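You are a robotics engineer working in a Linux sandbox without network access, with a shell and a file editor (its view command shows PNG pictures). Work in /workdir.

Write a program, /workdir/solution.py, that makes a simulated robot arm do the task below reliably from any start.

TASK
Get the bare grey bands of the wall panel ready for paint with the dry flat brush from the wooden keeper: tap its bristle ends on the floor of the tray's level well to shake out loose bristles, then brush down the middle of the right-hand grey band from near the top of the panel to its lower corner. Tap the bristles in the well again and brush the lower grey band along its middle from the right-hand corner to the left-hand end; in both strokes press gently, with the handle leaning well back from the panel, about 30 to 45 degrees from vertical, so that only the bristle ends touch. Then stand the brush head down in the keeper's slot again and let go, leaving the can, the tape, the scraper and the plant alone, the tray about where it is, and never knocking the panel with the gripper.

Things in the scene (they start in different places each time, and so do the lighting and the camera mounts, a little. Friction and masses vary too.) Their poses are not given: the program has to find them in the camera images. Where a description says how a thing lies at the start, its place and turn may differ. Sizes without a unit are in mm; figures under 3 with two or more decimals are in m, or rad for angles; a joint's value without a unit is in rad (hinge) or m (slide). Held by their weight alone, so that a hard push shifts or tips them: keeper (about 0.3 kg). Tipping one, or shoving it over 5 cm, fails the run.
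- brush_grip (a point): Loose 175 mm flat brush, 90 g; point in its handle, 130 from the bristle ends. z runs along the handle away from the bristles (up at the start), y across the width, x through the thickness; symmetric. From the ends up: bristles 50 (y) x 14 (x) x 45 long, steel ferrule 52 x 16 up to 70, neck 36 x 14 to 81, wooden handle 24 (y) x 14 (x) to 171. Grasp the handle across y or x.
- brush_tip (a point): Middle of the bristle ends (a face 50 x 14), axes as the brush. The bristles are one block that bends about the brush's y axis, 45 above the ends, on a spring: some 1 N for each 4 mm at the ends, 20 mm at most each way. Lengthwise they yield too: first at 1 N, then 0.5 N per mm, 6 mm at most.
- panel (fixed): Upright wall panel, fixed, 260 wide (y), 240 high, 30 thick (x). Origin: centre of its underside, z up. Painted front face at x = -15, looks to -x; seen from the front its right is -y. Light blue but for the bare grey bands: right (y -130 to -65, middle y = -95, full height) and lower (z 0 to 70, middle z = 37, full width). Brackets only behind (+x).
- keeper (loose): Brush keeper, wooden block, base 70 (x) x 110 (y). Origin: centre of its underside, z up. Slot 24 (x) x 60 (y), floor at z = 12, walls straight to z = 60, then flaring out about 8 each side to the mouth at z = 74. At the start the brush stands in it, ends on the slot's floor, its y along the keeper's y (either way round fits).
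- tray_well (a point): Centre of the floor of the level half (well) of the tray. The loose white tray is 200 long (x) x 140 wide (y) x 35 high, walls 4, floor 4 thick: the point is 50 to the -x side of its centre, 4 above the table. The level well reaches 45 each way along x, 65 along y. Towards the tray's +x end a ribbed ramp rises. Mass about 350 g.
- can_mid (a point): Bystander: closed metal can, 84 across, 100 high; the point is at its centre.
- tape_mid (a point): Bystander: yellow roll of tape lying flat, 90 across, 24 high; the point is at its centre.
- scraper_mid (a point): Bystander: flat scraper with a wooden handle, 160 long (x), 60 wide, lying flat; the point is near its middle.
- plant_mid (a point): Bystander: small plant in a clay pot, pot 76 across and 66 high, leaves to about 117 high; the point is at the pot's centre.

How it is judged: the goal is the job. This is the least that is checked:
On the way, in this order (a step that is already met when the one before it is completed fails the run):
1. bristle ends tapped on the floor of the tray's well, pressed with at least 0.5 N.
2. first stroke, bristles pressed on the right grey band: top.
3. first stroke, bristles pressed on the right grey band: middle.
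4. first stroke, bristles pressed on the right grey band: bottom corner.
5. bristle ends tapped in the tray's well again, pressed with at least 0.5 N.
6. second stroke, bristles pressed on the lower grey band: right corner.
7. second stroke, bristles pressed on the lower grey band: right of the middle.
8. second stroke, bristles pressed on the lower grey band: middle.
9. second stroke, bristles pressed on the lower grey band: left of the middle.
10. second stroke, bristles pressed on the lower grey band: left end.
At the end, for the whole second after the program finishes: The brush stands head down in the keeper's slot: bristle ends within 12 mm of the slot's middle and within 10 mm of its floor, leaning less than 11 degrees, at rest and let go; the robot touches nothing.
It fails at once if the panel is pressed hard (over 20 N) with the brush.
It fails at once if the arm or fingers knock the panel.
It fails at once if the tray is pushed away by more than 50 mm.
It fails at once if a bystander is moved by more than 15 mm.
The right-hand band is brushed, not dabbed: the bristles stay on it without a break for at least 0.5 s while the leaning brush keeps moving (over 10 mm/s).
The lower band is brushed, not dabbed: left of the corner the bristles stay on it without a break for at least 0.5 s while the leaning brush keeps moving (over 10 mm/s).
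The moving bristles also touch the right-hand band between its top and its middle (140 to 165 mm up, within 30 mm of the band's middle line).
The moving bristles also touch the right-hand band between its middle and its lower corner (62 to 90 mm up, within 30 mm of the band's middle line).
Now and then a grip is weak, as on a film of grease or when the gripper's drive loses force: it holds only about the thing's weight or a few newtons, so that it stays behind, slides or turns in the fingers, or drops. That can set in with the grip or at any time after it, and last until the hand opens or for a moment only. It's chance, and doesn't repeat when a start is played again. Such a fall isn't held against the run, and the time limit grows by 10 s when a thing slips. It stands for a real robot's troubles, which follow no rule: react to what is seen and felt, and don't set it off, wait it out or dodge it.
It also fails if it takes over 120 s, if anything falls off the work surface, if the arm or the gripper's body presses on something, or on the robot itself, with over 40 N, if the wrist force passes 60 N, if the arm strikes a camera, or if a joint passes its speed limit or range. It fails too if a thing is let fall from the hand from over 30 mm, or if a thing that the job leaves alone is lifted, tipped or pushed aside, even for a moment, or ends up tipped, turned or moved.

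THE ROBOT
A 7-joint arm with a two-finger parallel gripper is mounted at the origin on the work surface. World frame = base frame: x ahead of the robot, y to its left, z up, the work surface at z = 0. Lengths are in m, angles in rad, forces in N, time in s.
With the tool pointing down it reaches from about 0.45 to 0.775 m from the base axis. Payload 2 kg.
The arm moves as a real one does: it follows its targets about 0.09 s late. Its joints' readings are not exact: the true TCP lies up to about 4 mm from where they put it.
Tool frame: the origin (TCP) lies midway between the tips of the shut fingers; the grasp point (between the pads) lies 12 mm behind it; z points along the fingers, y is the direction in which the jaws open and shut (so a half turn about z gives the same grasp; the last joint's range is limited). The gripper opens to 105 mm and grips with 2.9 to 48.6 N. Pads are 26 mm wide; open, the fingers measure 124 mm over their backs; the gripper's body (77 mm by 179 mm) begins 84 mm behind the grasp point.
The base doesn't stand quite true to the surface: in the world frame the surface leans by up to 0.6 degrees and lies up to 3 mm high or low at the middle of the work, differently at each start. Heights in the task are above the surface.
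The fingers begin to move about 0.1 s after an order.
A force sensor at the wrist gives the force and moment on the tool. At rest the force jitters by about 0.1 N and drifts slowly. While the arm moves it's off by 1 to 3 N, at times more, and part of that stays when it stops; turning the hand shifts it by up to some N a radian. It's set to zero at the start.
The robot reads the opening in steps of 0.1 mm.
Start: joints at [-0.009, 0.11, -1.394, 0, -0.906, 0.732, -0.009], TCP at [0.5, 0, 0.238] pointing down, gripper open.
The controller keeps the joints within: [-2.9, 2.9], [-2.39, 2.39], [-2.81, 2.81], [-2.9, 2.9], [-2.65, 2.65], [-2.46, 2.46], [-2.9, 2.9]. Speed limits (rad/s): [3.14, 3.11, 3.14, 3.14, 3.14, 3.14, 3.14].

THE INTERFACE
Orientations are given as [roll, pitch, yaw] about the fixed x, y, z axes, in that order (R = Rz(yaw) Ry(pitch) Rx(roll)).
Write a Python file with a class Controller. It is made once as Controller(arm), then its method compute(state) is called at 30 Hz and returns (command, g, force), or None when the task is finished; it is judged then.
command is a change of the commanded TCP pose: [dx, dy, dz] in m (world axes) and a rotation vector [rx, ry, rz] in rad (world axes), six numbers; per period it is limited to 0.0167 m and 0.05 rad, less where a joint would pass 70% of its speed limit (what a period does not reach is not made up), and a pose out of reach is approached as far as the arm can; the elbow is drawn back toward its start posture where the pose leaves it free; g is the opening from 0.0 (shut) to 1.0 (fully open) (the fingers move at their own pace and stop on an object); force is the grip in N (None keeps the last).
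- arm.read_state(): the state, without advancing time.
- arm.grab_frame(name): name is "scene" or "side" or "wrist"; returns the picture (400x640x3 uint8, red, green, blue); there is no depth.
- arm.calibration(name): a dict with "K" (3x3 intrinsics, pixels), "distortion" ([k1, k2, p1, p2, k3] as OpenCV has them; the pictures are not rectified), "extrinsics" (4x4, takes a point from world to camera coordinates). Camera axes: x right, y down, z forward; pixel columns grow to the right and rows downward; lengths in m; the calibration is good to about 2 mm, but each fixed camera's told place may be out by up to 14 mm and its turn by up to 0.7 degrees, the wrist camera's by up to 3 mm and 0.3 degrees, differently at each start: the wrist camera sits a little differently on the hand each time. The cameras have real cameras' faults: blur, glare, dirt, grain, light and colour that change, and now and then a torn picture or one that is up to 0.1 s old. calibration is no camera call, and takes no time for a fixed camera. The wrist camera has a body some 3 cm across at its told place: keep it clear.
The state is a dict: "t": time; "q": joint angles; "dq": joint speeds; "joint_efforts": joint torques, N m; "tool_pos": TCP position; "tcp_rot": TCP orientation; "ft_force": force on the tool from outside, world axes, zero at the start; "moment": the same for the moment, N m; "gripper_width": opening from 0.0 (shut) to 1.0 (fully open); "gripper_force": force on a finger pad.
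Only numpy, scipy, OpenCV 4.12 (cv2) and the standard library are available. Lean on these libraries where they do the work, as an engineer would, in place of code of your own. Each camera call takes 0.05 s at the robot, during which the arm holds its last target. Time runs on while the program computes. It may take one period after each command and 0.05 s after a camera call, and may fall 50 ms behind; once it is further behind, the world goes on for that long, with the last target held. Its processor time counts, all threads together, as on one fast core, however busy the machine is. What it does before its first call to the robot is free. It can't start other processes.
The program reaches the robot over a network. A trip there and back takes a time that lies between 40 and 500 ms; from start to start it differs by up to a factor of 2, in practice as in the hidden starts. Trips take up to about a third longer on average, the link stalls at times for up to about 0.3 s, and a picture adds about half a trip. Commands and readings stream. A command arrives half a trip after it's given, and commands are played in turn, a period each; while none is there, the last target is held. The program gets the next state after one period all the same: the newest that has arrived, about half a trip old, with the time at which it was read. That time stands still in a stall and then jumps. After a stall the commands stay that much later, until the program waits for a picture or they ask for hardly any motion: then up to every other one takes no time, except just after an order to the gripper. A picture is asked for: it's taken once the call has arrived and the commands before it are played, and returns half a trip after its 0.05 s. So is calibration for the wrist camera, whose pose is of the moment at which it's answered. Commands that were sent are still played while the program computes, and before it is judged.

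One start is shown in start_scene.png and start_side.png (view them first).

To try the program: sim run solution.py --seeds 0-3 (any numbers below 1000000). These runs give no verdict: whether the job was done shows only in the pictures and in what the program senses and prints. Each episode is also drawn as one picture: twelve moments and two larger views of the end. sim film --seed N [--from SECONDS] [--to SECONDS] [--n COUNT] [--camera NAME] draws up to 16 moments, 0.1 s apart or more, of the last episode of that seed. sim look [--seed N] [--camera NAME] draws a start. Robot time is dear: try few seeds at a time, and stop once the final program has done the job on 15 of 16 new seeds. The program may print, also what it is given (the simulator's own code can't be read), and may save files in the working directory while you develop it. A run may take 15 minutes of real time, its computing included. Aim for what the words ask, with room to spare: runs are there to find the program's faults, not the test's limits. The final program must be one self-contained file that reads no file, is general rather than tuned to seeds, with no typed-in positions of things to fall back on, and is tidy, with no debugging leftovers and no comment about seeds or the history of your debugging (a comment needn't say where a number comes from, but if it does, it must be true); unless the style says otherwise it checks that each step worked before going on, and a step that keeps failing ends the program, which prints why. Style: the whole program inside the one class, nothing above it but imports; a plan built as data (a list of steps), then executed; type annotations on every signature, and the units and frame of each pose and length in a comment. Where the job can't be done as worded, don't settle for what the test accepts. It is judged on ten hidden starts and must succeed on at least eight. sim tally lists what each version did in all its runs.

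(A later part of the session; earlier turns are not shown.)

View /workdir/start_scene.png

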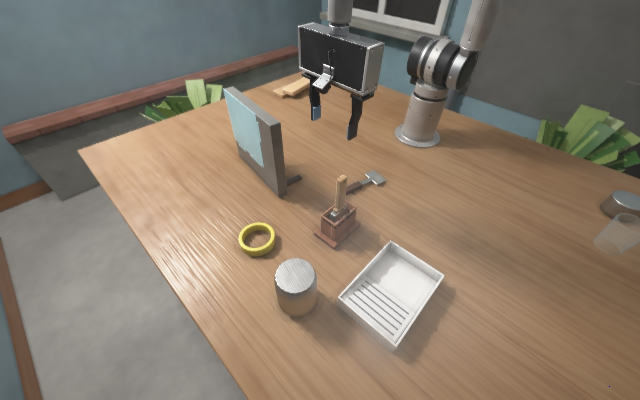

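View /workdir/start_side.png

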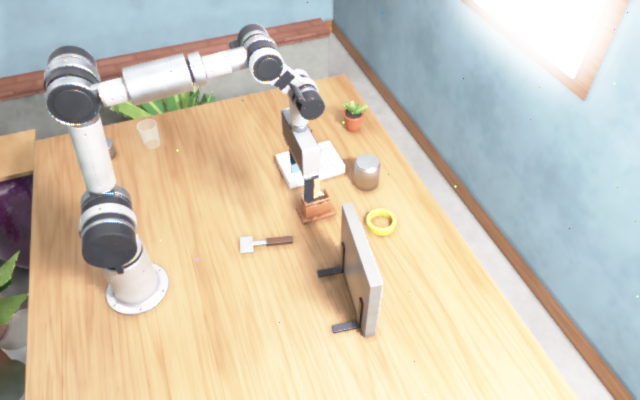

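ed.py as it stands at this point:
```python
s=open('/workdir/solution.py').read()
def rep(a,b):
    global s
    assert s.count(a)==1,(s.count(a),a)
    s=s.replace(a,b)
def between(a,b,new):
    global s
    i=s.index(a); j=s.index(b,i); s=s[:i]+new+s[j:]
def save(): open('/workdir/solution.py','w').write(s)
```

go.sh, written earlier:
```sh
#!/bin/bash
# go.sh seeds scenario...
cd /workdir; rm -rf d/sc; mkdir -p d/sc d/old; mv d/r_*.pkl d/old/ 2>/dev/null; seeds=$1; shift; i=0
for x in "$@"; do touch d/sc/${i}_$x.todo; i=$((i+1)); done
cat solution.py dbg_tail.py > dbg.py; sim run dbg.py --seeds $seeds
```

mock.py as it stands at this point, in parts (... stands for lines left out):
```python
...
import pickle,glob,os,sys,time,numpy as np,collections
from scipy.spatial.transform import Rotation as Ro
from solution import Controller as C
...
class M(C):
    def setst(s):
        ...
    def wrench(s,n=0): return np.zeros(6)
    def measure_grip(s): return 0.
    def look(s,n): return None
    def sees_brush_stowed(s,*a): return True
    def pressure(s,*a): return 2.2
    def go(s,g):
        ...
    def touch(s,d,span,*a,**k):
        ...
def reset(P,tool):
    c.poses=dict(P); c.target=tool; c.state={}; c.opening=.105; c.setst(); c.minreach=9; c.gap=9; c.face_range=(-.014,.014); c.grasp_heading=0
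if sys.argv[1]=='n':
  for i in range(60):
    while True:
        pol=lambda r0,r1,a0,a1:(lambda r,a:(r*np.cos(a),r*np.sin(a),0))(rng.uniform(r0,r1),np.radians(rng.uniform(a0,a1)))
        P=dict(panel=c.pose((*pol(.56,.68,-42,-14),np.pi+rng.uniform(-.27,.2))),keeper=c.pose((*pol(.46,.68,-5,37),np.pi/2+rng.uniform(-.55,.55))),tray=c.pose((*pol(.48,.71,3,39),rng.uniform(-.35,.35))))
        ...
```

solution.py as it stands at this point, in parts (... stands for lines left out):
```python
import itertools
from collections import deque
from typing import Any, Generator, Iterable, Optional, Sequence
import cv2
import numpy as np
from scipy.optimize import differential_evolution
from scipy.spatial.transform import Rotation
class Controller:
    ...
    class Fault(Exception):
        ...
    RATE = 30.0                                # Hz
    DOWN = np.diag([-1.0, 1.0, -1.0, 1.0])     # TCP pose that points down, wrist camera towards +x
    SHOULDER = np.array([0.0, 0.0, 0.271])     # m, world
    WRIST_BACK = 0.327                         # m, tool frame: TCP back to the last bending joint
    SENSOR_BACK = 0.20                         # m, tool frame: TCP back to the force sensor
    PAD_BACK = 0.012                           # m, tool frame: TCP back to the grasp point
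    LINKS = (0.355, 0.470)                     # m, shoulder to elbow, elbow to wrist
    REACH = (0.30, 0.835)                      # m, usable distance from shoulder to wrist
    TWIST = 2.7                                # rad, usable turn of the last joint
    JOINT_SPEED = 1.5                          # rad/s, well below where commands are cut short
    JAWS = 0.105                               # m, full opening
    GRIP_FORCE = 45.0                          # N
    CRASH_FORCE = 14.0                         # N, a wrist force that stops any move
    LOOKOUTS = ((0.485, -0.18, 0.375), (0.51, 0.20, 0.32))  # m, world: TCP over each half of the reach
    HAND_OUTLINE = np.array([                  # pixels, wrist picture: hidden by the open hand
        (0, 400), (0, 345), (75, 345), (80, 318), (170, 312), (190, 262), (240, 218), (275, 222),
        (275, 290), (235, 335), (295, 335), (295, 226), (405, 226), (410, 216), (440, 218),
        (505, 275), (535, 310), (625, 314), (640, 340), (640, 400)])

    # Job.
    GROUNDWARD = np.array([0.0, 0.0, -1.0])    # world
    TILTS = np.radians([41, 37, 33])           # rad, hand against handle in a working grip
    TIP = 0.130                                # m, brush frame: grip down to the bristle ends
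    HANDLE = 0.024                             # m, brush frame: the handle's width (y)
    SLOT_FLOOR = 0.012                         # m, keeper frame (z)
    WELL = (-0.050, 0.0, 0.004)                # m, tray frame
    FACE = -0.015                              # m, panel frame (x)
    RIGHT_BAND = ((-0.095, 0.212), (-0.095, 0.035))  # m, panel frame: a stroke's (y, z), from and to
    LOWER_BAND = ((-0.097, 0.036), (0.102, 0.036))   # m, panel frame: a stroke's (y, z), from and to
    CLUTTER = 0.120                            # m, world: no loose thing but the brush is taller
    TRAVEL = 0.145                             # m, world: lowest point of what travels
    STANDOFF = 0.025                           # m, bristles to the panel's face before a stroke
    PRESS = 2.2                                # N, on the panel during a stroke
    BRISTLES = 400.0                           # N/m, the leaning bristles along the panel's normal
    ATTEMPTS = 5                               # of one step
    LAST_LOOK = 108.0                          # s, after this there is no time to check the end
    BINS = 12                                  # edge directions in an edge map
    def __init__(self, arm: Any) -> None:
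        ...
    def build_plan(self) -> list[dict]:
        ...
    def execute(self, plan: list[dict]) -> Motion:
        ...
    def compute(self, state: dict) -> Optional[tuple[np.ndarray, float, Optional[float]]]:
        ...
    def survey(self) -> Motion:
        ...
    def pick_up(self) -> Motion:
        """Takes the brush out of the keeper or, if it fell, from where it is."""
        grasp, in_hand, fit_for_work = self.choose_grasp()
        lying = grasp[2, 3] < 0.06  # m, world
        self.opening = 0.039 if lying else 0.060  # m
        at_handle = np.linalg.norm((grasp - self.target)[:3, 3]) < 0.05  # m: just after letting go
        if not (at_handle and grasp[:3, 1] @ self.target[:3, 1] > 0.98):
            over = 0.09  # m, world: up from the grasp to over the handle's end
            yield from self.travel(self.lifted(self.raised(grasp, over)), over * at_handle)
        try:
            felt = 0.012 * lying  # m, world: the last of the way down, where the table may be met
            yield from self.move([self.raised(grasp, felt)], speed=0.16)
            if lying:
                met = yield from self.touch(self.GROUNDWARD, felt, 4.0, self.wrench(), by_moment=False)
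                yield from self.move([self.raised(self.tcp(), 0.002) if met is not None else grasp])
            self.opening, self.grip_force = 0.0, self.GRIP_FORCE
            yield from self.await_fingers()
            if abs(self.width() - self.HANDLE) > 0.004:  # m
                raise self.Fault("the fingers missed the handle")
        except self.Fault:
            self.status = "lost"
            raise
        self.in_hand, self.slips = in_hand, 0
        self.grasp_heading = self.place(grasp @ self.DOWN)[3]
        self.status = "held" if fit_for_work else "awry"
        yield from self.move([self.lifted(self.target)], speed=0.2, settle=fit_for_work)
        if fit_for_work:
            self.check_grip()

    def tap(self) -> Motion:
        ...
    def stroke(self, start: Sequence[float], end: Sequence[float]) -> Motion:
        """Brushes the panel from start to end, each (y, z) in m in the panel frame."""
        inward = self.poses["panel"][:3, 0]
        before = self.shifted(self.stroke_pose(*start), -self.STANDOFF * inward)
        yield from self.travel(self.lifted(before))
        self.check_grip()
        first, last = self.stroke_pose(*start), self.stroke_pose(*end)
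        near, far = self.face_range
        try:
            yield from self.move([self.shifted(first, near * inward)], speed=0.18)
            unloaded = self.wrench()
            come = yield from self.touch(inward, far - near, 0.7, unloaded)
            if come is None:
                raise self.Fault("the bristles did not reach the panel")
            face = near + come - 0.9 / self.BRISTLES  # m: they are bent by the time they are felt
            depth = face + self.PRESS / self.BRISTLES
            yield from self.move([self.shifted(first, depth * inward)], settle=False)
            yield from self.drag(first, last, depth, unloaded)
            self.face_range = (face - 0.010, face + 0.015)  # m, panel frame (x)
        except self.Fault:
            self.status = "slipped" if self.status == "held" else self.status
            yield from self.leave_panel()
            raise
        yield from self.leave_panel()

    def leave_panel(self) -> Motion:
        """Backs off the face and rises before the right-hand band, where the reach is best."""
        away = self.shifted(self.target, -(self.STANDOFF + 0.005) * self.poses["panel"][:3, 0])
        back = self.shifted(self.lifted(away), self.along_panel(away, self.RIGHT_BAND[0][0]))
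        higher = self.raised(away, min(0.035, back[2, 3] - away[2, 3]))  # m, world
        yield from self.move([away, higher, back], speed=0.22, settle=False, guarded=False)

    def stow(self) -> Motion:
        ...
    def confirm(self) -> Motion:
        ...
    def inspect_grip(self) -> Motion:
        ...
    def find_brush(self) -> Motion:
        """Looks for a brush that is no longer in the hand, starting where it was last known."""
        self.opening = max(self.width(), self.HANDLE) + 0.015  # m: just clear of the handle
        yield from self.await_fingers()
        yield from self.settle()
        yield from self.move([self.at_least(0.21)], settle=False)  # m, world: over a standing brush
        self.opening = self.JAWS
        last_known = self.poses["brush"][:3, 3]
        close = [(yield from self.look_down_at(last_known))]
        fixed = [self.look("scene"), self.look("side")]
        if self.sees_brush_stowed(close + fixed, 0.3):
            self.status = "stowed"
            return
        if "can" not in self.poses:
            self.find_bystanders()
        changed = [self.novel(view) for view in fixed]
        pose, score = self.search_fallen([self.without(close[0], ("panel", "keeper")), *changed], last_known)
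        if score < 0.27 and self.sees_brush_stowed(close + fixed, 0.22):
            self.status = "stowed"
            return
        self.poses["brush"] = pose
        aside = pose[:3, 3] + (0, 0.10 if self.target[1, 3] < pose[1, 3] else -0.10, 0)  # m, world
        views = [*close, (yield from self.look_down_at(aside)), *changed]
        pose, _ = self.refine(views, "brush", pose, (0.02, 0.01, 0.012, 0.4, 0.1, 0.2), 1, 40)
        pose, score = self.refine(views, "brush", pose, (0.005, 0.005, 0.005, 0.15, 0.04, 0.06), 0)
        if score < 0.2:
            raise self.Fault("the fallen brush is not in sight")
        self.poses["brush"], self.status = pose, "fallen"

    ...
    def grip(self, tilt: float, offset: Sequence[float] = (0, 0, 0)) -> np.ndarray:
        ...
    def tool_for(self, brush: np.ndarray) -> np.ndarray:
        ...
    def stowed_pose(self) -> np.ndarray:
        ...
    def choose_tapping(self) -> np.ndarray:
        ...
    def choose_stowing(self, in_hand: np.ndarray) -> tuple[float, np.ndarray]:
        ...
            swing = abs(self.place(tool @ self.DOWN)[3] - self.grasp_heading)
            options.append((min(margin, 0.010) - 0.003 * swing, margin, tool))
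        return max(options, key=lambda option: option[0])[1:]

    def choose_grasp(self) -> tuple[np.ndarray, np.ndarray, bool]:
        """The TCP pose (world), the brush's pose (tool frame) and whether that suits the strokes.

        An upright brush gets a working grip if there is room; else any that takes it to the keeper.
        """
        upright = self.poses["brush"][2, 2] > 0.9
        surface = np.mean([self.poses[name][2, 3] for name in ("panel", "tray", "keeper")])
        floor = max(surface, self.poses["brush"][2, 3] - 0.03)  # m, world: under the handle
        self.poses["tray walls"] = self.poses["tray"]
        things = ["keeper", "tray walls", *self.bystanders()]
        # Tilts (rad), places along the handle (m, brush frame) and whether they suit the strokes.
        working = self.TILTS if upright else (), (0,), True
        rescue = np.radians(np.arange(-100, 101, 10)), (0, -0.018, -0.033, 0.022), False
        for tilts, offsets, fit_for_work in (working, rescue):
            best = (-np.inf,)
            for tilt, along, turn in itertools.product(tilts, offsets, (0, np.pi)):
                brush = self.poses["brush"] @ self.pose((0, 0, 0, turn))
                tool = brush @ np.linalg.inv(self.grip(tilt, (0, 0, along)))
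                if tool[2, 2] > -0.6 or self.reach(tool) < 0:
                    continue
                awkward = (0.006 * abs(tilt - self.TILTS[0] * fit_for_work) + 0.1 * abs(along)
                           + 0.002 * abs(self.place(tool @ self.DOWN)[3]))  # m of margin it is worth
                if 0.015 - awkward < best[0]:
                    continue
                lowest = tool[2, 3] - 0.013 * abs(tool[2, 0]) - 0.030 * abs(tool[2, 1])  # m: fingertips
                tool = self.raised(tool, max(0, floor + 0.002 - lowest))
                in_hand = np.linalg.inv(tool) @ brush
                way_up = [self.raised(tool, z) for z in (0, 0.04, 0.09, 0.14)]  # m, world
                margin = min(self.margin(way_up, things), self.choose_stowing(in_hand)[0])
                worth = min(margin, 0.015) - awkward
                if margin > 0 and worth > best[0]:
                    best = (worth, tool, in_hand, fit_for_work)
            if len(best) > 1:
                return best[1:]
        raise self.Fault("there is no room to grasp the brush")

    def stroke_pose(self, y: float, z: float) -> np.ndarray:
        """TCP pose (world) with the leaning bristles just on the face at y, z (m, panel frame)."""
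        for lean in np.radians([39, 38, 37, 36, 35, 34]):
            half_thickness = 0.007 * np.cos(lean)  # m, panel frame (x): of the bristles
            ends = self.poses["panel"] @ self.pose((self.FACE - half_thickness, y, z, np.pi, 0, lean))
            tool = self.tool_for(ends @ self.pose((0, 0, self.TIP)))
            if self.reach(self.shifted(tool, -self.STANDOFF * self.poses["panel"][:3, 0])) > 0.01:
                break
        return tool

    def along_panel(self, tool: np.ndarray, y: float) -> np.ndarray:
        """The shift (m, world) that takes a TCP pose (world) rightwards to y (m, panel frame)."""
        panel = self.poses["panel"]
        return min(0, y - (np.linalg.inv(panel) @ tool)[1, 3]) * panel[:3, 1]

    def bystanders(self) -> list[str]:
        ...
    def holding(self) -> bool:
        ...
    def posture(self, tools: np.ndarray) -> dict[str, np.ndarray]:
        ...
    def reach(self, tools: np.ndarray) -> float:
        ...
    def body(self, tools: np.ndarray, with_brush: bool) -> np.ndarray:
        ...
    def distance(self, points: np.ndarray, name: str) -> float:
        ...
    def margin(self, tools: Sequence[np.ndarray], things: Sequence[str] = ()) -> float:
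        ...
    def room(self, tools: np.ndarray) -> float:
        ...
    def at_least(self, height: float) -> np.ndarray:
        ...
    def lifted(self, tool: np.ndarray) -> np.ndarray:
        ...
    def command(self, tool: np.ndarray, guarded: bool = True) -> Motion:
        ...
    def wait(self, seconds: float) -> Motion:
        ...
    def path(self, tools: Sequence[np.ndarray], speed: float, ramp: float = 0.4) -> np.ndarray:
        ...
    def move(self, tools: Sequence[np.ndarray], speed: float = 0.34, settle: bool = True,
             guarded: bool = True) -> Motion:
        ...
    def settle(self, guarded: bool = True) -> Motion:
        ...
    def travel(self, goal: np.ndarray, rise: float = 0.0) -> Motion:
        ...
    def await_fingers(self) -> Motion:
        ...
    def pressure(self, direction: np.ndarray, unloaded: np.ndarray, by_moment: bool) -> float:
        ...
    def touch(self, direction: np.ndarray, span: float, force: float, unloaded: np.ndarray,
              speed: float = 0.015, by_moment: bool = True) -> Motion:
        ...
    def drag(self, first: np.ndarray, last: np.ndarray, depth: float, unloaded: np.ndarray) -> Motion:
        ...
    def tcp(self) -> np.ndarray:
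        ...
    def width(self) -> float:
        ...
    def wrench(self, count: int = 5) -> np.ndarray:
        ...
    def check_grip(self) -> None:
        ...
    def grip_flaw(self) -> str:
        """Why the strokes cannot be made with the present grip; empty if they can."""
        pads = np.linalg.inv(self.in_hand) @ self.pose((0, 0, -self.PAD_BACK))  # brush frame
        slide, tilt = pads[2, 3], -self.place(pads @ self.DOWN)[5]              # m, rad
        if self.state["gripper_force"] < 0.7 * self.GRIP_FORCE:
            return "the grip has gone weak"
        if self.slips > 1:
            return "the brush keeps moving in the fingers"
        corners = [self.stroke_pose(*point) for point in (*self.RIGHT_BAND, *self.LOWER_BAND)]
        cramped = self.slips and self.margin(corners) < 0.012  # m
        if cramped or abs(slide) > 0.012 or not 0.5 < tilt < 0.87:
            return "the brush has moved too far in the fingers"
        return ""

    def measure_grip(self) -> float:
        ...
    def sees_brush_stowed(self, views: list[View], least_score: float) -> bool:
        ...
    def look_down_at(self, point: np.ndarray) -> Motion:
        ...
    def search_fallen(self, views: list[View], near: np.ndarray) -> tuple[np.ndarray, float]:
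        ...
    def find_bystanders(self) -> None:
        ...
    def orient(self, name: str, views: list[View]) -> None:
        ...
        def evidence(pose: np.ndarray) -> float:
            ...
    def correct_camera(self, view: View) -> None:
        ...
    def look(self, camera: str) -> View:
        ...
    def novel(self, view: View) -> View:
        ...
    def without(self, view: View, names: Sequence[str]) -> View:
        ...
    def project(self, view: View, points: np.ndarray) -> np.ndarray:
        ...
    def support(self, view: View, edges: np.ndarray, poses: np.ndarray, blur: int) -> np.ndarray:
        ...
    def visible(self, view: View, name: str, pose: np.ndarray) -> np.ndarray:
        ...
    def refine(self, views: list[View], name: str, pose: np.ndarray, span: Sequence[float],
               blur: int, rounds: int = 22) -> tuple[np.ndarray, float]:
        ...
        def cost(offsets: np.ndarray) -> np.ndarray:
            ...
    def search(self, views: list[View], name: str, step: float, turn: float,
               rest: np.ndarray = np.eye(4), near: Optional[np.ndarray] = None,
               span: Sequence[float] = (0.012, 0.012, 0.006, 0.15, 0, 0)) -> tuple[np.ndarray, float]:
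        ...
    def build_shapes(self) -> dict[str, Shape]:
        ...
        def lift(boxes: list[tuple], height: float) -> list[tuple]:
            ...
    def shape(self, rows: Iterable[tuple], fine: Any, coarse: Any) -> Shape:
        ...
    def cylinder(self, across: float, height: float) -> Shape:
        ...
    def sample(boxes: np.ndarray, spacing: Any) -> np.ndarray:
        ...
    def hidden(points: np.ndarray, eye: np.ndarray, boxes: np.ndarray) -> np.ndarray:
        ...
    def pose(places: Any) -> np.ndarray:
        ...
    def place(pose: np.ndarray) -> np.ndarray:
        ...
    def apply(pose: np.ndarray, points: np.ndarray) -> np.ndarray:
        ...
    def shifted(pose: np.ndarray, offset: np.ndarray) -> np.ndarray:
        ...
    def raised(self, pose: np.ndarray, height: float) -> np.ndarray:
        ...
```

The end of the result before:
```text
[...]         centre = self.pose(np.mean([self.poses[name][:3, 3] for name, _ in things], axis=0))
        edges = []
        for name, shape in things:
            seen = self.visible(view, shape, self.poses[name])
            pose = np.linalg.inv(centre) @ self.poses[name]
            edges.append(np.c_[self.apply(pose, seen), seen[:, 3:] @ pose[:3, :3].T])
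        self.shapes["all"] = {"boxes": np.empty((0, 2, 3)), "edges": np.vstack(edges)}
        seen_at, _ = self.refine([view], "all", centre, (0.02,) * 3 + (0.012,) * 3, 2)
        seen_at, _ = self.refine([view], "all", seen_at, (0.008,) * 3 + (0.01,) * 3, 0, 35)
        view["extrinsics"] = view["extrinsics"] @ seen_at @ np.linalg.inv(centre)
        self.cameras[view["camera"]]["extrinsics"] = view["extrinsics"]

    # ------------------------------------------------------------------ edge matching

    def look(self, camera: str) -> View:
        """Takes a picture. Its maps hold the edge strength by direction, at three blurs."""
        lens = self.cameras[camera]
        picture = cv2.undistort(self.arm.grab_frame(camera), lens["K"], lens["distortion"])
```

```bash
cd /workdir && cp solution.py d/sol_before_far.py && cat > e1.py <<'E'
from ed import *
rep("""    TILTS = np.radians([41, 37, 33])           # rad, hand against handle in a working grip
""","""    TILTS = np.radians([41, 37, 45, 33, 49, 53])  # rad, hand against handle at work; best first
""")
rep("""        An upright brush gets a working grip if there is room; else any that takes it to the keeper.
""","""        An upright brush gets a working grip if there is room; a fallen one may get any grip that
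        takes it to the keeper.
""")
rep("""        for tilts, offsets, fit_for_work in (working, rescue):
""","""        for tilts, offsets, fit_for_work in [working] + [rescue] * (self.status == "fallen"):
""")
rep("""                worth = min(margin, 0.015) - awkward
""","""                at_panel = self.stroke_margin(in_hand) if fit_for_work else np.inf
                worth = min(margin, at_panel, 0.015) - awkward
""")
between("    def stroke_pose(","    def along_panel(",'''    def stroke_pose(self, point: Sequence[float], in_hand: np.ndarray) -> np.ndarray:
        """TCP pose (world) with the leaning bristles just on the face at (y, z) (m, panel frame).

        in_hand: the brush's pose, tool frame. The handle leans less where the reach demands it.
        """
        for lean in np.radians([39, 38, 37, 36, 35, 34]):
            half_thickness = 0.007 * np.cos(lean)  # m, panel frame (x): of the bristles
            ends = self.poses["panel"] @ self.pose((self.FACE - half_thickness, *point, np.pi, 0, lean))
            tool = ends @ self.pose((0, 0, self.TIP)) @ np.linalg.inv(in_hand)
            if self.reach(self.stood_off(tool)) > 0.01:  # m
                break
        return tool

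    def stood_off(self, tool: np.ndarray) -> np.ndarray:
        """A TCP pose (world), drawn back from the panel's face."""
        return self.shifted(tool, -self.STANDOFF * self.poses["panel"][:3, 0])

    def stroke_margin(self, in_hand: np.ndarray) -> float:
        """The least room (m) at the ends of the strokes, given the brush's pose (tool frame)."""
        ends = [self.stroke_pose(point, in_hand) for point in (*self.RIGHT_BAND, *self.LOWER_BAND)]
        return min(self.margin(ends), self.reach(np.array([self.stood_off(end) for end in ends])) + 0.01)

''')
rep("""        before = self.shifted(self.stroke_pose(*start), -self.STANDOFF * inward)
        yield from self.travel(self.lifted(before))
""","""        yield from self.travel(self.lifted(self.stood_off(self.stroke_pose(start, self.in_hand))))
""")
rep("self.stroke_pose(*start), self.stroke_pose(*end)","self.stroke_pose(start, self.in_hand), self.stroke_pose(end, self.in_hand)")
rep("""        away = self.shifted(self.target, -(self.STANDOFF + 0.005) * self.poses["panel"][:3, 0])
""","""        away = self.shifted(self.stood_off(self.target), -0.005 * self.poses["panel"][:3, 0])
""")
rep("""        corners = [self.stroke_pose(*point) for point in (*self.RIGHT_BAND, *self.LOWER_BAND)]
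        cramped = self.slips and self.margin(corners) < 0.012  # m
        if cramped or abs(slide) > 0.012 or not 0.5 < tilt < 0.87:
""","""        cramped = self.slips and self.stroke_margin(self.in_hand) < 0.010  # m
        if cramped or abs(slide) > 0.012 or not 0.5 < tilt < 1.0:
""")
rep("""        pose, score = self.search_fallen([self.without(close[0], ("panel", "keeper")), *changed], last_known)
""","""        views = [self.without(close[0], ("panel", "keeper")), *changed]
        pose, score = self.search_fallen(views, last_known)
""")
save()
E
python e1.py
sed -i 's/pol(.56,.68,-42,-14)/pol(*eval(sys.argv[2]),-42,-14)/; s/res\[.ok.\]+=1$/res["ok",round(np.degrees(-c.place(np.linalg.inv(c.in_hand)@c.DOWN)[5]))]+=1/' mock.py
export OMP_NUM_THREADS=1
(python mock.py n .47,.56 > d/m1 &  python mock.py n .56,.68 > d/m2 & python mock.py n .68,.75 > d/m3; wait); tail -n 70 d/m1 d/m2 d/m3
```

```text
==> d/m1 <==
(('ok', 41), 58)
(('ok', 37), 1)
(('ok', 33), 1)

==> d/m2 <==
(('ok', 41), 59)
(('ok', 33), 1)

==> d/m3 <==
tap in the well again there is no clear way {'panel': array([ 0.704, -0.245,  2.873]), 'keeper': array([ 0.647, -0.041,  1.823]), 'tray': array([0.431, 0.292, 0.029]), 'brush': array([ 0.647, -0.041,  1.823])}
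gap 0.012 reach 0.008 {'panel': array([ 0.636, -0.327, -3.042]), 'keeper': array([0.496, 0.24 , 1.803]), 'tray': array([0.689, 0.086, 0.16 ]), 'brush': array([0.496, 0.24 , 1.803])}
gap 0.01 reach -0.001 {'panel': array([ 0.648, -0.353,  2.981]), 'keeper': array([0.529, 0.354, 1.314]), 'tray': array([0.571, 0.196, 0.302]), 'brush': array([0.529, 0.354, 1.314])}
gap 0.01 reach -0.008 {'panel': array([ 0.599, -0.409, -3.081]), 'keeper': array([0.668, 0.004, 1.972]), 'tray': array([ 0.473,  0.142, -0.049]), 'brush': array([0.668, 0.004, 1.972])}
gap 0.017 reach 0.001 {'panel': array([ 0.691, -0.181, -3.047]), 'keeper': array([0.525, 0.058, 1.97 ]), 'tray': array([ 0.636,  0.249, -0.109]), 'brush': array([0.525, 0.058, 1.97 ])}
gap 0.003 reach -0.006 {'panel': array([ 0.65 , -0.357, -2.983]), 'keeper': array([0.524, 0.346, 1.161]), 'tray': array([0.495, 0.048, 0.258]), 'brush': array([0.524, 0.346, 1.161])}
gap 0.015 reach 0.01 {'panel': array([ 0.639, -0.341,  2.948]), 'keeper': array([0.602, 0.088, 1.803]), 'tray': array([0.546, 0.213, 0.203]), 'brush': array([0.602, 0.088, 1.803])}
gap 0.017 reach 0.001 {'panel': array([ 0.674, -0.235, -3.128]), 'keeper': array([0.504, 0.332, 1.093]), 'tray': array([ 0.644,  0.194, -0.122]), 'brush': array([0.504, 0.332, 1.093])}
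gap 0.012 reach 0.008 {'panel': array([ 0.677, -0.236, -2.943]), 'keeper': array([0.537, 0.02 , 1.452]), 'tray': array([0.618, 0.211, 0.062]), 'brush': array([0.537, 0.02 , 1.452])}
gap 0.01 reach 0.001 {'panel': array([ 0.668, -0.296, -3.124]), 'keeper': array([0.474, 0.044, 1.653]), 'tray': array([0.445, 0.357, 0.297]), 'brush': array([0.474, 0.044, 1.653])}
gap 0.003 reach -0.018 {'panel': array([ 0.617, -0.425, -3.021]), 'keeper': array([0.469, 0.167, 2.075]), 'tray': array([0.506, 0.4  , 0.052]), 'brush': array([0.469, 0.167, 2.075])}
gap 0.01 reach 0.003 {'panel': array([ 0.615, -0.372, -3.118]), 'keeper': array([0.582, 0.095, 1.354]), 'tray': array([0.549, 0.256, 0.078]), 'brush': array([0.582, 0.095, 1.354])}
gap 0.015 reach 0.005 {'panel': array([ 0.634, -0.312, -2.948]), 'keeper': array([0.478, 0.28 , 1.11 ]), 'tray': array([ 0.545,  0.409, -0.167]), 'brush': array([0.478, 0.28 , 1.11 ])}
gap 0.01 reach -0.013 {'panel': array([ 0.594, -0.417, -2.972]), 'keeper': array([0.494, 0.257, 1.572]), 'tray': array([0.507, 0.123, 0.052]), 'brush': array([0.494, 0.257, 1.572])}
gap 0.01 reach -0.012 {'panel': array([ 0.647, -0.365,  3.063]), 'keeper': array([0.526, 0.043, 1.737]), 'tray': array([ 0.448,  0.303, -0.161]), 'brush': array([0.526, 0.043, 1.737])}
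gap 0.012 reach 0.01 {'panel': array([ 0.664, -0.317,  2.933]), 'keeper': array([0.473, 0.071, 2.041]), 'tray': array([ 0.481,  0.34 , -0.028]), 'brush': array([0.473, 0.071, 2.041])}
gap 0.012 reach 0.006 {'panel': array([ 0.558, -0.439, -3.1  ]), 'keeper': array([0.625, 0.021, 1.779]), 'tray': array([0.455, 0.33 , 0.176]), 'brush': array([0.625, 0.021, 1.779])}
gap 0.027 reach -0.009 {'panel': array([ 0.673, -0.19 ,  2.883]), 'keeper': array([0.499, 0.045, 1.826]), 'tray': array([ 0.566,  0.203, -0.194]), 'brush': array([0.499, 0.045, 1.826])}
gap 0.01 reach -0.007 {'panel': array([ 0.572, -0.458,  2.988]), 'keeper': array([0.619, 0.154, 1.985]), 'tray': array([ 0.528,  0.322, -0.219]), 'brush': array([0.619, 0.154, 1.985])}
gap 0.017 reach 0.001 {'panel': array([ 0.578, -0.407,  3.01 ]), 'keeper': array([0.45 , 0.32 , 1.526]), 'tray': array([ 0.697,  0.05 , -0.304]), 'brush': array([0.45 , 0.32 , 1.526])}
gap 0.01 reach -0.01 {'panel': array([ 0.677, -0.298,  3.   ]), 'keeper': array([0.61 , 0.144, 2.102]), 'tray': array([ 0.484,  0.316, -0.34 ]), 'brush': array([0.61 , 0.144, 2.102])}
gap 0.012 reach 0.001 {'panel': array([ 0.599, -0.387, -3.066]), 'keeper': array([0.639, 0.096, 1.191]), 'tray': array([ 0.572,  0.417, -0.147]), 'brush': array([0.639, 0.096, 1.191])}
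gap 0.003 reach -0.012 {'panel': array([ 0.569, -0.469, -2.983]), 'keeper': array([0.629, 0.036, 1.346]), 'tray': array([0.594, 0.168, 0.165]), 'brush': array([0.629, 0.036, 1.346])}
gap 0.01 reach -0.007 {'panel': array([ 0.581, -0.431, -3.088]), 'keeper': array([ 0.627, -0.02 ,  1.438]), 'tray': array([0.509, 0.222, 0.107]), 'brush': array([ 0.627, -0.02 ,  1.438])}
gap 0.01 reach -0.007 {'panel': array([ 0.667, -0.324,  3.071]), 'keeper': array([0.448, 0.255, 1.729]), 'tray': array([ 0.524,  0.071, -0.262]), 'brush': array([0.448, 0.255, 1.729])}
gap 0.003 reach -0.008 {'panel': array([ 0.639, -0.38 , -3.026]), 'keeper': array([0.655, 0.052, 1.057]), 'tray': array([ 0.448,  0.267, -0.339]), 'brush': array([0.655, 0.052, 1.057])}
gap 0.01 reach -0.005 {'panel': array([ 0.577, -0.429, -3.051]), 'keeper': array([0.538, 0.175, 1.344]), 'tray': array([0.583, 0.047, 0.217]), 'brush': array([0.538, 0.175, 1.344])}
gap 0.01 reach -0.01 {'panel': array([ 0.708, -0.221,  3.13 ]), 'keeper': array([0.597, 0.148, 1.902]), 'tray': array([ 0.579,  0.341, -0.18 ]), 'brush': array([0.597, 0.148, 1.902])}
gap 0.015 reach 0.005 {'panel': array([ 0.691, -0.23 , -3.14 ]), 'keeper': array([0.549, 0.165, 1.999]), 'tray': array([0.472, 0.31 , 0.003]), 'brush': array([0.549, 0.165, 1.999])}
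gap 0.003 reach -0.008 {'panel': array([ 0.667, -0.334, -2.978]), 'keeper': array([0.475, 0.243, 1.861]), 'tray': array([ 0.599,  0.098, -0.08 ]), 'brush': array([0.475, 0.243, 1.861])}
gap 0.01 reach -0.004 {'panel': array([ 0.563, -0.449, -3.11 ]), 'keeper': array([0.433, 0.246, 1.77 ]), 'tray': array([ 0.628,  0.301, -0.192]), 'brush': array([0.433, 0.246, 1.77 ])}
gap 0.01 reach -0.0 {'panel': array([ 0.657, -0.313, -3.1  ]), 'keeper': array([ 0.56 , -0.004,  1.347]), 'tray': array([ 0.558,  0.213, -0.179]), 'brush': array([ 0.56 , -0.004,  1.347])}
gap 0.003 reach -0.002 {'panel': array([ 0.64 , -0.367, -3.014]), 'keeper': array([0.427, 0.294, 1.144]), 'tray': array([ 0.656,  0.043, -0.185]), 'brush': array([0.427, 0.294, 1.144])}
gap 0.01 reach 0.001 {'panel': array([ 0.57 , -0.443,  3.044]), 'keeper': array([0.628, 0.164, 1.391]), 'tray': array([ 0.47 ,  0.302, -0.032]), 'brush': array([0.628, 0.164, 1.391])}
gap 0.003 reach -0.011 {'panel': array([ 0.624, -0.409, -3.056]), 'keeper': array([0.465, 0.239, 1.04 ]), 'tray': array([0.498, 0.109, 0.259]), 'brush': array([0.465, 0.239, 1.04 ])}
gap 0.015 reach 0.008 {'panel': array([ 0.682, -0.254,  3.059]), 'keeper': array([0.424, 0.238, 1.401]), 'tray': array([0.5  , 0.399, 0.141]), 'brush': array([0.424, 0.238, 1.401])}
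gap 0.003 reach -0.013 {'panel': array([ 0.556, -0.494, -3.128]), 'keeper': array([0.41 , 0.253, 2.077]), 'tray': array([0.483, 0.066, 0.233]), 'brush': array([0.41 , 0.253, 2.077])}
gap 0.017 reach -0.005 {'panel': array([ 0.669, -0.242, -2.979]), 'keeper': array([0.577, 0.317, 1.376]), 'tray': array([ 0.682,  0.102, -0.168]), 'brush': array([0.577, 0.317, 1.376])}
gap 0.018 reach 0.006 {'panel': array([ 0.677, -0.261,  2.895]), 'keeper': array([0.51 , 0.095, 1.953]), 'tray': array([ 0.393,  0.276, -0.116]), 'brush': array([0.51 , 0.095, 1.953])}
('tap in the well againthere is no clear way', 1)
(('ok', 53), 18)
(('ok', 49), 23)
(('ok', 41), 8)
(('ok', 45), 10)
```

```bash
cd /workdir && cat > e1.py <<'E'
from ed import *
rep("if self.reach(self.stood_off(tool)) > 0.01:  # m","if self.reach(self.stood_off(tool)) > 0:")
rep("for end in ends])) + 0.01)","for end in ends])) + 0.015)")
rep("return min(self.margin(ends), self.reach(np.array([self.stood_off(end) for end in ends])) + 0.015)","""reach = self.reach(np.array([self.stood_off(end) for end in ends]))
        return min(reach + 0.015, self.distance(self.body(np.array(ends), False), "panel") - 0.008)""")
save()
E
python e1.py
export OMP_NUM_THREADS=1
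sed -i "s/print('gap',round(c.gap,3),'reach',round(c.minreach,3),.*/print('gap',round(c.gap,3),'reach',round(c.minreach,3),'r',np.hypot(*P['panel'][:2,3]).round(3),round(np.degrees(-c.place(np.linalg.inv(c.in_hand)@c.DOWN)[5])))/" mock.py
(python mock.py n .64,.69 > d/m2 & python mock.py n .69,.74 > d/m3; wait); cat d/m2; echo; sort -k6 d/m3
```

```text
gap 0.041 reach -0.012 r 0.654 41
gap 0.041 reach -0.009 r 0.672 41
(('ok', 41), 57)
(('ok', 45), 1)
(('ok', 37), 2)

(('ok', 41), 7)
(('ok', 45), 14)
(('ok', 49), 18)
(('ok', 53), 21)
gap 0.027 reach -0.012 r 0.704 49
gap 0.018 reach -0.0 r 0.709 53
gap 0.015 reach 0.0 r 0.711 53
gap 0.015 reach 0.001 r 0.713 53
gap 0.018 reach -0.002 r 0.715 53
gap 0.018 reach -0.002 r 0.717 53
gap 0.012 reach -0.001 r 0.718 53
gap 0.012 reach -0.002 r 0.718 53
gap 0.015 reach 0.0 r 0.718 53
gap 0.015 reach -0.001 r 0.72 53
gap 0.012 reach -0.003 r 0.721 53
gap 0.027 reach -0.013 r 0.722 49
gap 0.01 reach -0.01 r 0.723 49
gap 0.012 reach -0.003 r 0.723 53
gap 0.015 reach -0.001 r 0.724 53
gap 0.015 reach 0.0 r 0.726 53
gap 0.012 reach -0.001 r 0.728 53
gap 0.01 reach -0.012 r 0.731 49
gap 0.01 reach -0.02 r 0.731 49
gap 0.018 reach -0.005 r 0.731 53
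gap 0.018 reach -0.002 r 0.733 53
gap 0.01 reach -0.015 r 0.734 49
gap 0.015 reach -0.005 r 0.734 53
gap 0.018 reach -0.005 r 0.734 53
gap 0.01 reach -0.017 r 0.735 49
gap 0.01 reach -0.02 r 0.735 49
gap 0.012 reach -0.003 r 0.735 53
gap 0.01 reach -0.017 r 0.737 49
gap 0.01 reach -0.019 r 0.737 49
gap 0.018 reach -0.013 r 0.737 53
gap 0.003 reach -0.008 r 0.74 53
```

```bash
cd /workdir && ./go.sh 46 | grep -v -e 'grip same'
```

```text
seed 46: ran (66.37 s, 4.22 s of it while the program computed)
  peaks (forces smoothed over 0.04 s; joint_speed as a share of its limit): {'wrist_N': 2.85, 'joint_speed': 0.52}
  printed:
          4.3 {'panel': array([ 0.638, -0.331,  0.003,  2.99 ]), 'tray': array([0.634, 0.331, 0.001, 0.337]), 'keeper': array([ 0.521,  0.176, -0.002,  1.283])} [0.29, 0.5, 0.36, 0.45, 0.44]
      4.3 s  done: survey the table
          4.3 grasp True [ 0.524  0.185  0.132  1.283  0.    -0.855] [ 0.009 -0.    -0.008 -0.     0.    -0.855]
     13.8 s  done: take the brush
          20.7 touch 16.3
     20.9 s  done: tap in the well
          28.2 touch 17.8
          32.2 drag F [1.599 2.316 2.824] depth 7.0 6.1 lean [37.0, 39.0] reach 0.026
     33.3 s  done: brush the right-hand band
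          40.4 touch 17.1
     40.6 s  done: tap in the well again
          48.3 touch 11.8
          52.6 drag F [1.728 2.136 2.526] depth 6.6 7.3 lean [39.0, 37.0] reach 0.027
     54.3 s  done: brush the lower band
          60.9 touch None
     61.5 s  done: put the brush back
          64.1 stowed True [0.41, 0.35, 0.45] [ 2.6 -2.7  9.5] [-2.3 -1.3 -1.2]
     64.1 s  done: see that it stands
    /workdir/d/r_1799221174924.pkl qmax [0.89 1.1  1.96 1.14 0.95 1.32 1.96] hand-panel mm 16 weak 0
seed 46 drawn, picture: /workdir/pics/film_53_46.png
1 run
```

```bash
cd /workdir && sim film --seed 46 --from 47 --to 54 --n 9 --camera side; sim film --seed 46 --from 28 --to 53 --n 12 --camera scene
```

View /workdir/pics/film_53_46.png

```text
picture: /workdir/pics/part_3_46.png
picture: /workdir/pics/part_4_46.png
```

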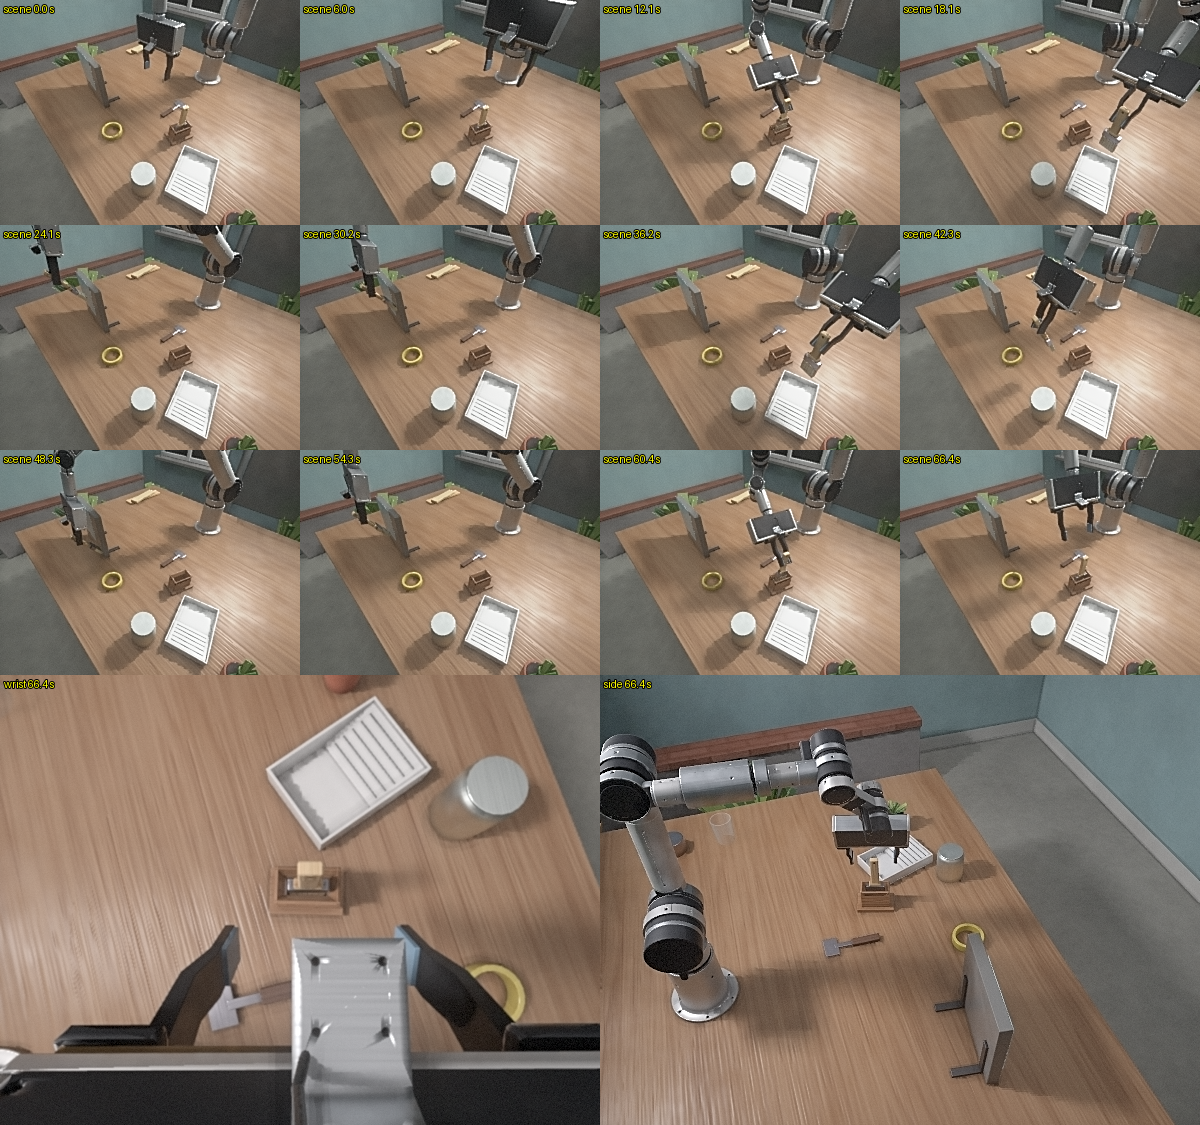

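```bash
cd /workdir && cat > e1.py <<'E'
from ed import *
rep("""                met = yield from self.touch(self.GROUNDWARD, felt, 4.0, self.wrench(), by_moment=False)
                yield from self.move([self.raised(self.tcp(), 0.002) if met is not None else grasp])
""","""                met = yield from self.touch(self.GROUNDWARD, felt, 3.5, self.wrench(), speed=0.010,
                                            by_moment=False)
                yield from self.move([grasp if met is None else self.raised(self.tcp(), 0.002)],
                                     guarded=met is None)
""")
save()
E
python e1.py; awk 'length>106{print FILENAME": "FNR": "length}' solution.py; python -m pyflakes solution.py 2>&1 | head; OMP_NUM_THREADS=1 python mock.py f | tail -12; sim run solution.py --seeds 100-107
```

```text
solution.py: 460: 108
solution.py: 526: 107
solution.py: 714: 107
solution.py: 764: 107
{} panel awry there is no clear way [ 0.808 -0.252  0.014] [0.962 0.274 0.   ] r 0.846 [ 0.81  -0.252  0.147 -2.864  0.     0.175]
{} panel awry there is no clear way [ 0.818 -0.232  0.014] [0.968 0.252 0.   ] r 0.85 [ 0.82  -0.232  0.147 -2.887  0.     0.175]
{} panel fallen there is no room to grasp the brush [ 0.814 -0.261  0.014] [ 0.999 -0.042  0.   ] r 0.855 [ 0.678 -0.243  0.29  -0.     0.     0.   ]
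{'keeper': 45, 'scraper': 60} table fallen there is no room to grasp the brush [ 0.524 -0.056  0.01 ] [-0.852 -0.523  0.   ] r 0.527 [ 0.446 -0.057  0.29  -0.     0.     0.   ]
{'tray': 60, 'can': 31} table fallen there is no room to grasp the brush [0.656 0.149 0.01 ] [-0.48   0.877  0.   ] r 0.673 [ 0.571  0.149  0.29  -0.     0.     0.   ]
(('panel', 'ok'), 25)
(('table', 'ok'), 27)
(('stand', 'ok'), 39)
(('panel', 'fallen', 'there is no room to grasp the brush'), 13)
(('table', 'fallen', 'there is no room to grasp the brush'), 13)
(('stand', 'fallen', 'there is no room to grasp the brush'), 1)
(('panel', 'awry', 'there is no clear way'), 2)
seed 100: ran (64.1 s, 3.61 s of it while the program computed)
  peaks (forces smoothed over 0.04 s; joint_speed as a share of its limit): {'wrist_N': 2.75, 'joint_speed': 0.52}
  printed:
      4.6 s  done: survey the table
     14.3 s  done: take the brush
     21.1 s  done: tap in the well
     32.2 s  done: brush the right-hand band
     39.5 s  done: tap in the well again
     52.5 s  done: brush the lower band
     59.6 s  done: put the brush back
     61.9 s  done: see that it stands
seed 101: ran (61.07 s, 3.4 s of it while the program computed)
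  peaks (forces smoothed over 0.04 s; joint_speed as a share of its limit): {'wrist_N': 2.75, 'joint_speed': 0.5}
  printed:
      4.5 s  done: survey the table
     13.5 s  done: take the brush
     19.9 s  done: tap in the well
     31.2 s  done: brush the right-hand band
     37.8 s  done: tap in the well again
     50.6 s  done: brush the lower band
     56.7 s  done: put the brush back
     58.9 s  done: see that it stands
seed 102: ran (56.96 s, 16.79 s of it while the program computed)
  peaks (forces smoothed over 0.04 s; joint_speed as a share of its limit): {'wrist_N': 1.95, 'joint_speed': 0.52}
  printed:
      5.0 s  done: survey the table
     12.2 s  take the brush: the fingers missed the handle
     24.1 s  take the brush: the fallen brush is not in sight
     35.9 s  take the brush: the fallen brush is not in sight
     46.0 s  take the brush: the fallen brush is not in sight
     55.4 s  take the brush: the fallen brush is not in sight
    Giving up: 'take the brush' failed 5 times.
seed 103: ran (79.92 s, 3.52 s of it while the program computed)
  peaks (forces smoothed over 0.04 s; joint_speed as a share of its limit): {'wrist_N': 2.91, 'joint_speed': 0.49}
  printed:
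      5.1 s  done: survey the table
     15.6 s  take the brush: the grip has gone weak
     26.1 s  done: take the brush
     32.9 s  done: tap in the well
     45.1 s  done: brush the right-hand band
     52.8 s  done: tap in the well again
     66.3 s  done: brush the lower band
     74.7 s  done: put the brush back
     77.5 s  done: see that it stands
seed 104: ran (68.38 s, 3.01 s of it while the program computed)
  peaks (forces smoothed over 0.04 s; joint_speed as a share of its limit): {'wrist_N': 3.16, 'joint_speed': 0.48}
  printed:
      5.1 s  done: survey the table
     15.2 s  done: take the brush
     21.9 s  done: tap in the well
     33.8 s  done: brush the right-hand band
     41.5 s  done: tap in the well again
     54.9 s  done: brush the lower band
     63.2 s  done: put the brush back
     65.8 s  done: see that it stands
seed 105: ran (67.94 s, 2.3 s of it while the program computed)
  peaks (forces smoothed over 0.04 s; joint_speed as a share of its limit): {'wrist_N': 2.98, 'joint_speed': 0.52}
  printed:
      4.7 s  done: survey the table
     14.3 s  done: take the brush
     21.8 s  done: tap in the well
     34.2 s  done: brush the right-hand band
     41.5 s  done: tap in the well again
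     55.2 s  done: brush the lower band
     63.0 s  done: put the brush back
     65.6 s  done: see that it stands
seed 106: ran (84.86 s, 4.03 s of it while the program computed)
  peaks (forces smoothed over 0.04 s; joint_speed as a share of its limit): {'wrist_N': 2.6, 'joint_speed': 0.49}
  printed:
      5.1 s  done: survey the table
     14.5 s  take the brush: the brush has moved too far in the fingers
     31.5 s  take the brush: the brush has moved too far in the fingers
     48.7 s  take the brush: the brush has moved too far in the fingers
     66.2 s  take the brush: the brush has moved too far in the fingers
     83.4 s  take the brush: the brush has moved too far in the fingers
    Giving up: 'take the brush' failed 5 times.
seed 107: ran (63.03 s, 3.86 s of it while the program computed)
  peaks (forces smoothed over 0.04 s; joint_speed as a share of its limit): {'wrist_N': 2.7, 'joint_speed': 0.62}
  printed:
      4.6 s  done: survey the table
     14.4 s  done: take the brush
     20.2 s  done: tap in the well
     31.3 s  done: brush the right-hand band
     37.7 s  done: tap in the well again
     49.8 s  done: brush the lower band
     57.8 s  done: put the brush back
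     60.8 s  done: see that it stands
seed 100 drawn, picture: /workdir/pics/film_61_100.png
seed 101 drawn, picture: /workdir/pics/film_61_101.png
seed 102 drawn, picture: /workdir/pics/film_61_102.png
seed 103 drawn, picture: /workdir/pics/film_61_103.png
seed 104 drawn, picture: /workdir/pics/film_61_104.png
seed 105 drawn, picture: /workdir/pics/film_61_105.png
seed 106 drawn, picture: /workdir/pics/film_61_106.png
seed 107 drawn, picture: /workdir/pics/film_61_107.png
8 run
/workdir/mock.py:53: UserWarning: Gimbal lock detected. Setting third angle to zero since it is not possible to uniquely determine all angles.
  while c.status!='held': stg=c.status; c.go(c.remedies[c.status]())
```

View /workdir/pics/film_61_102.png

View /workdir/pics/film_61_106.png

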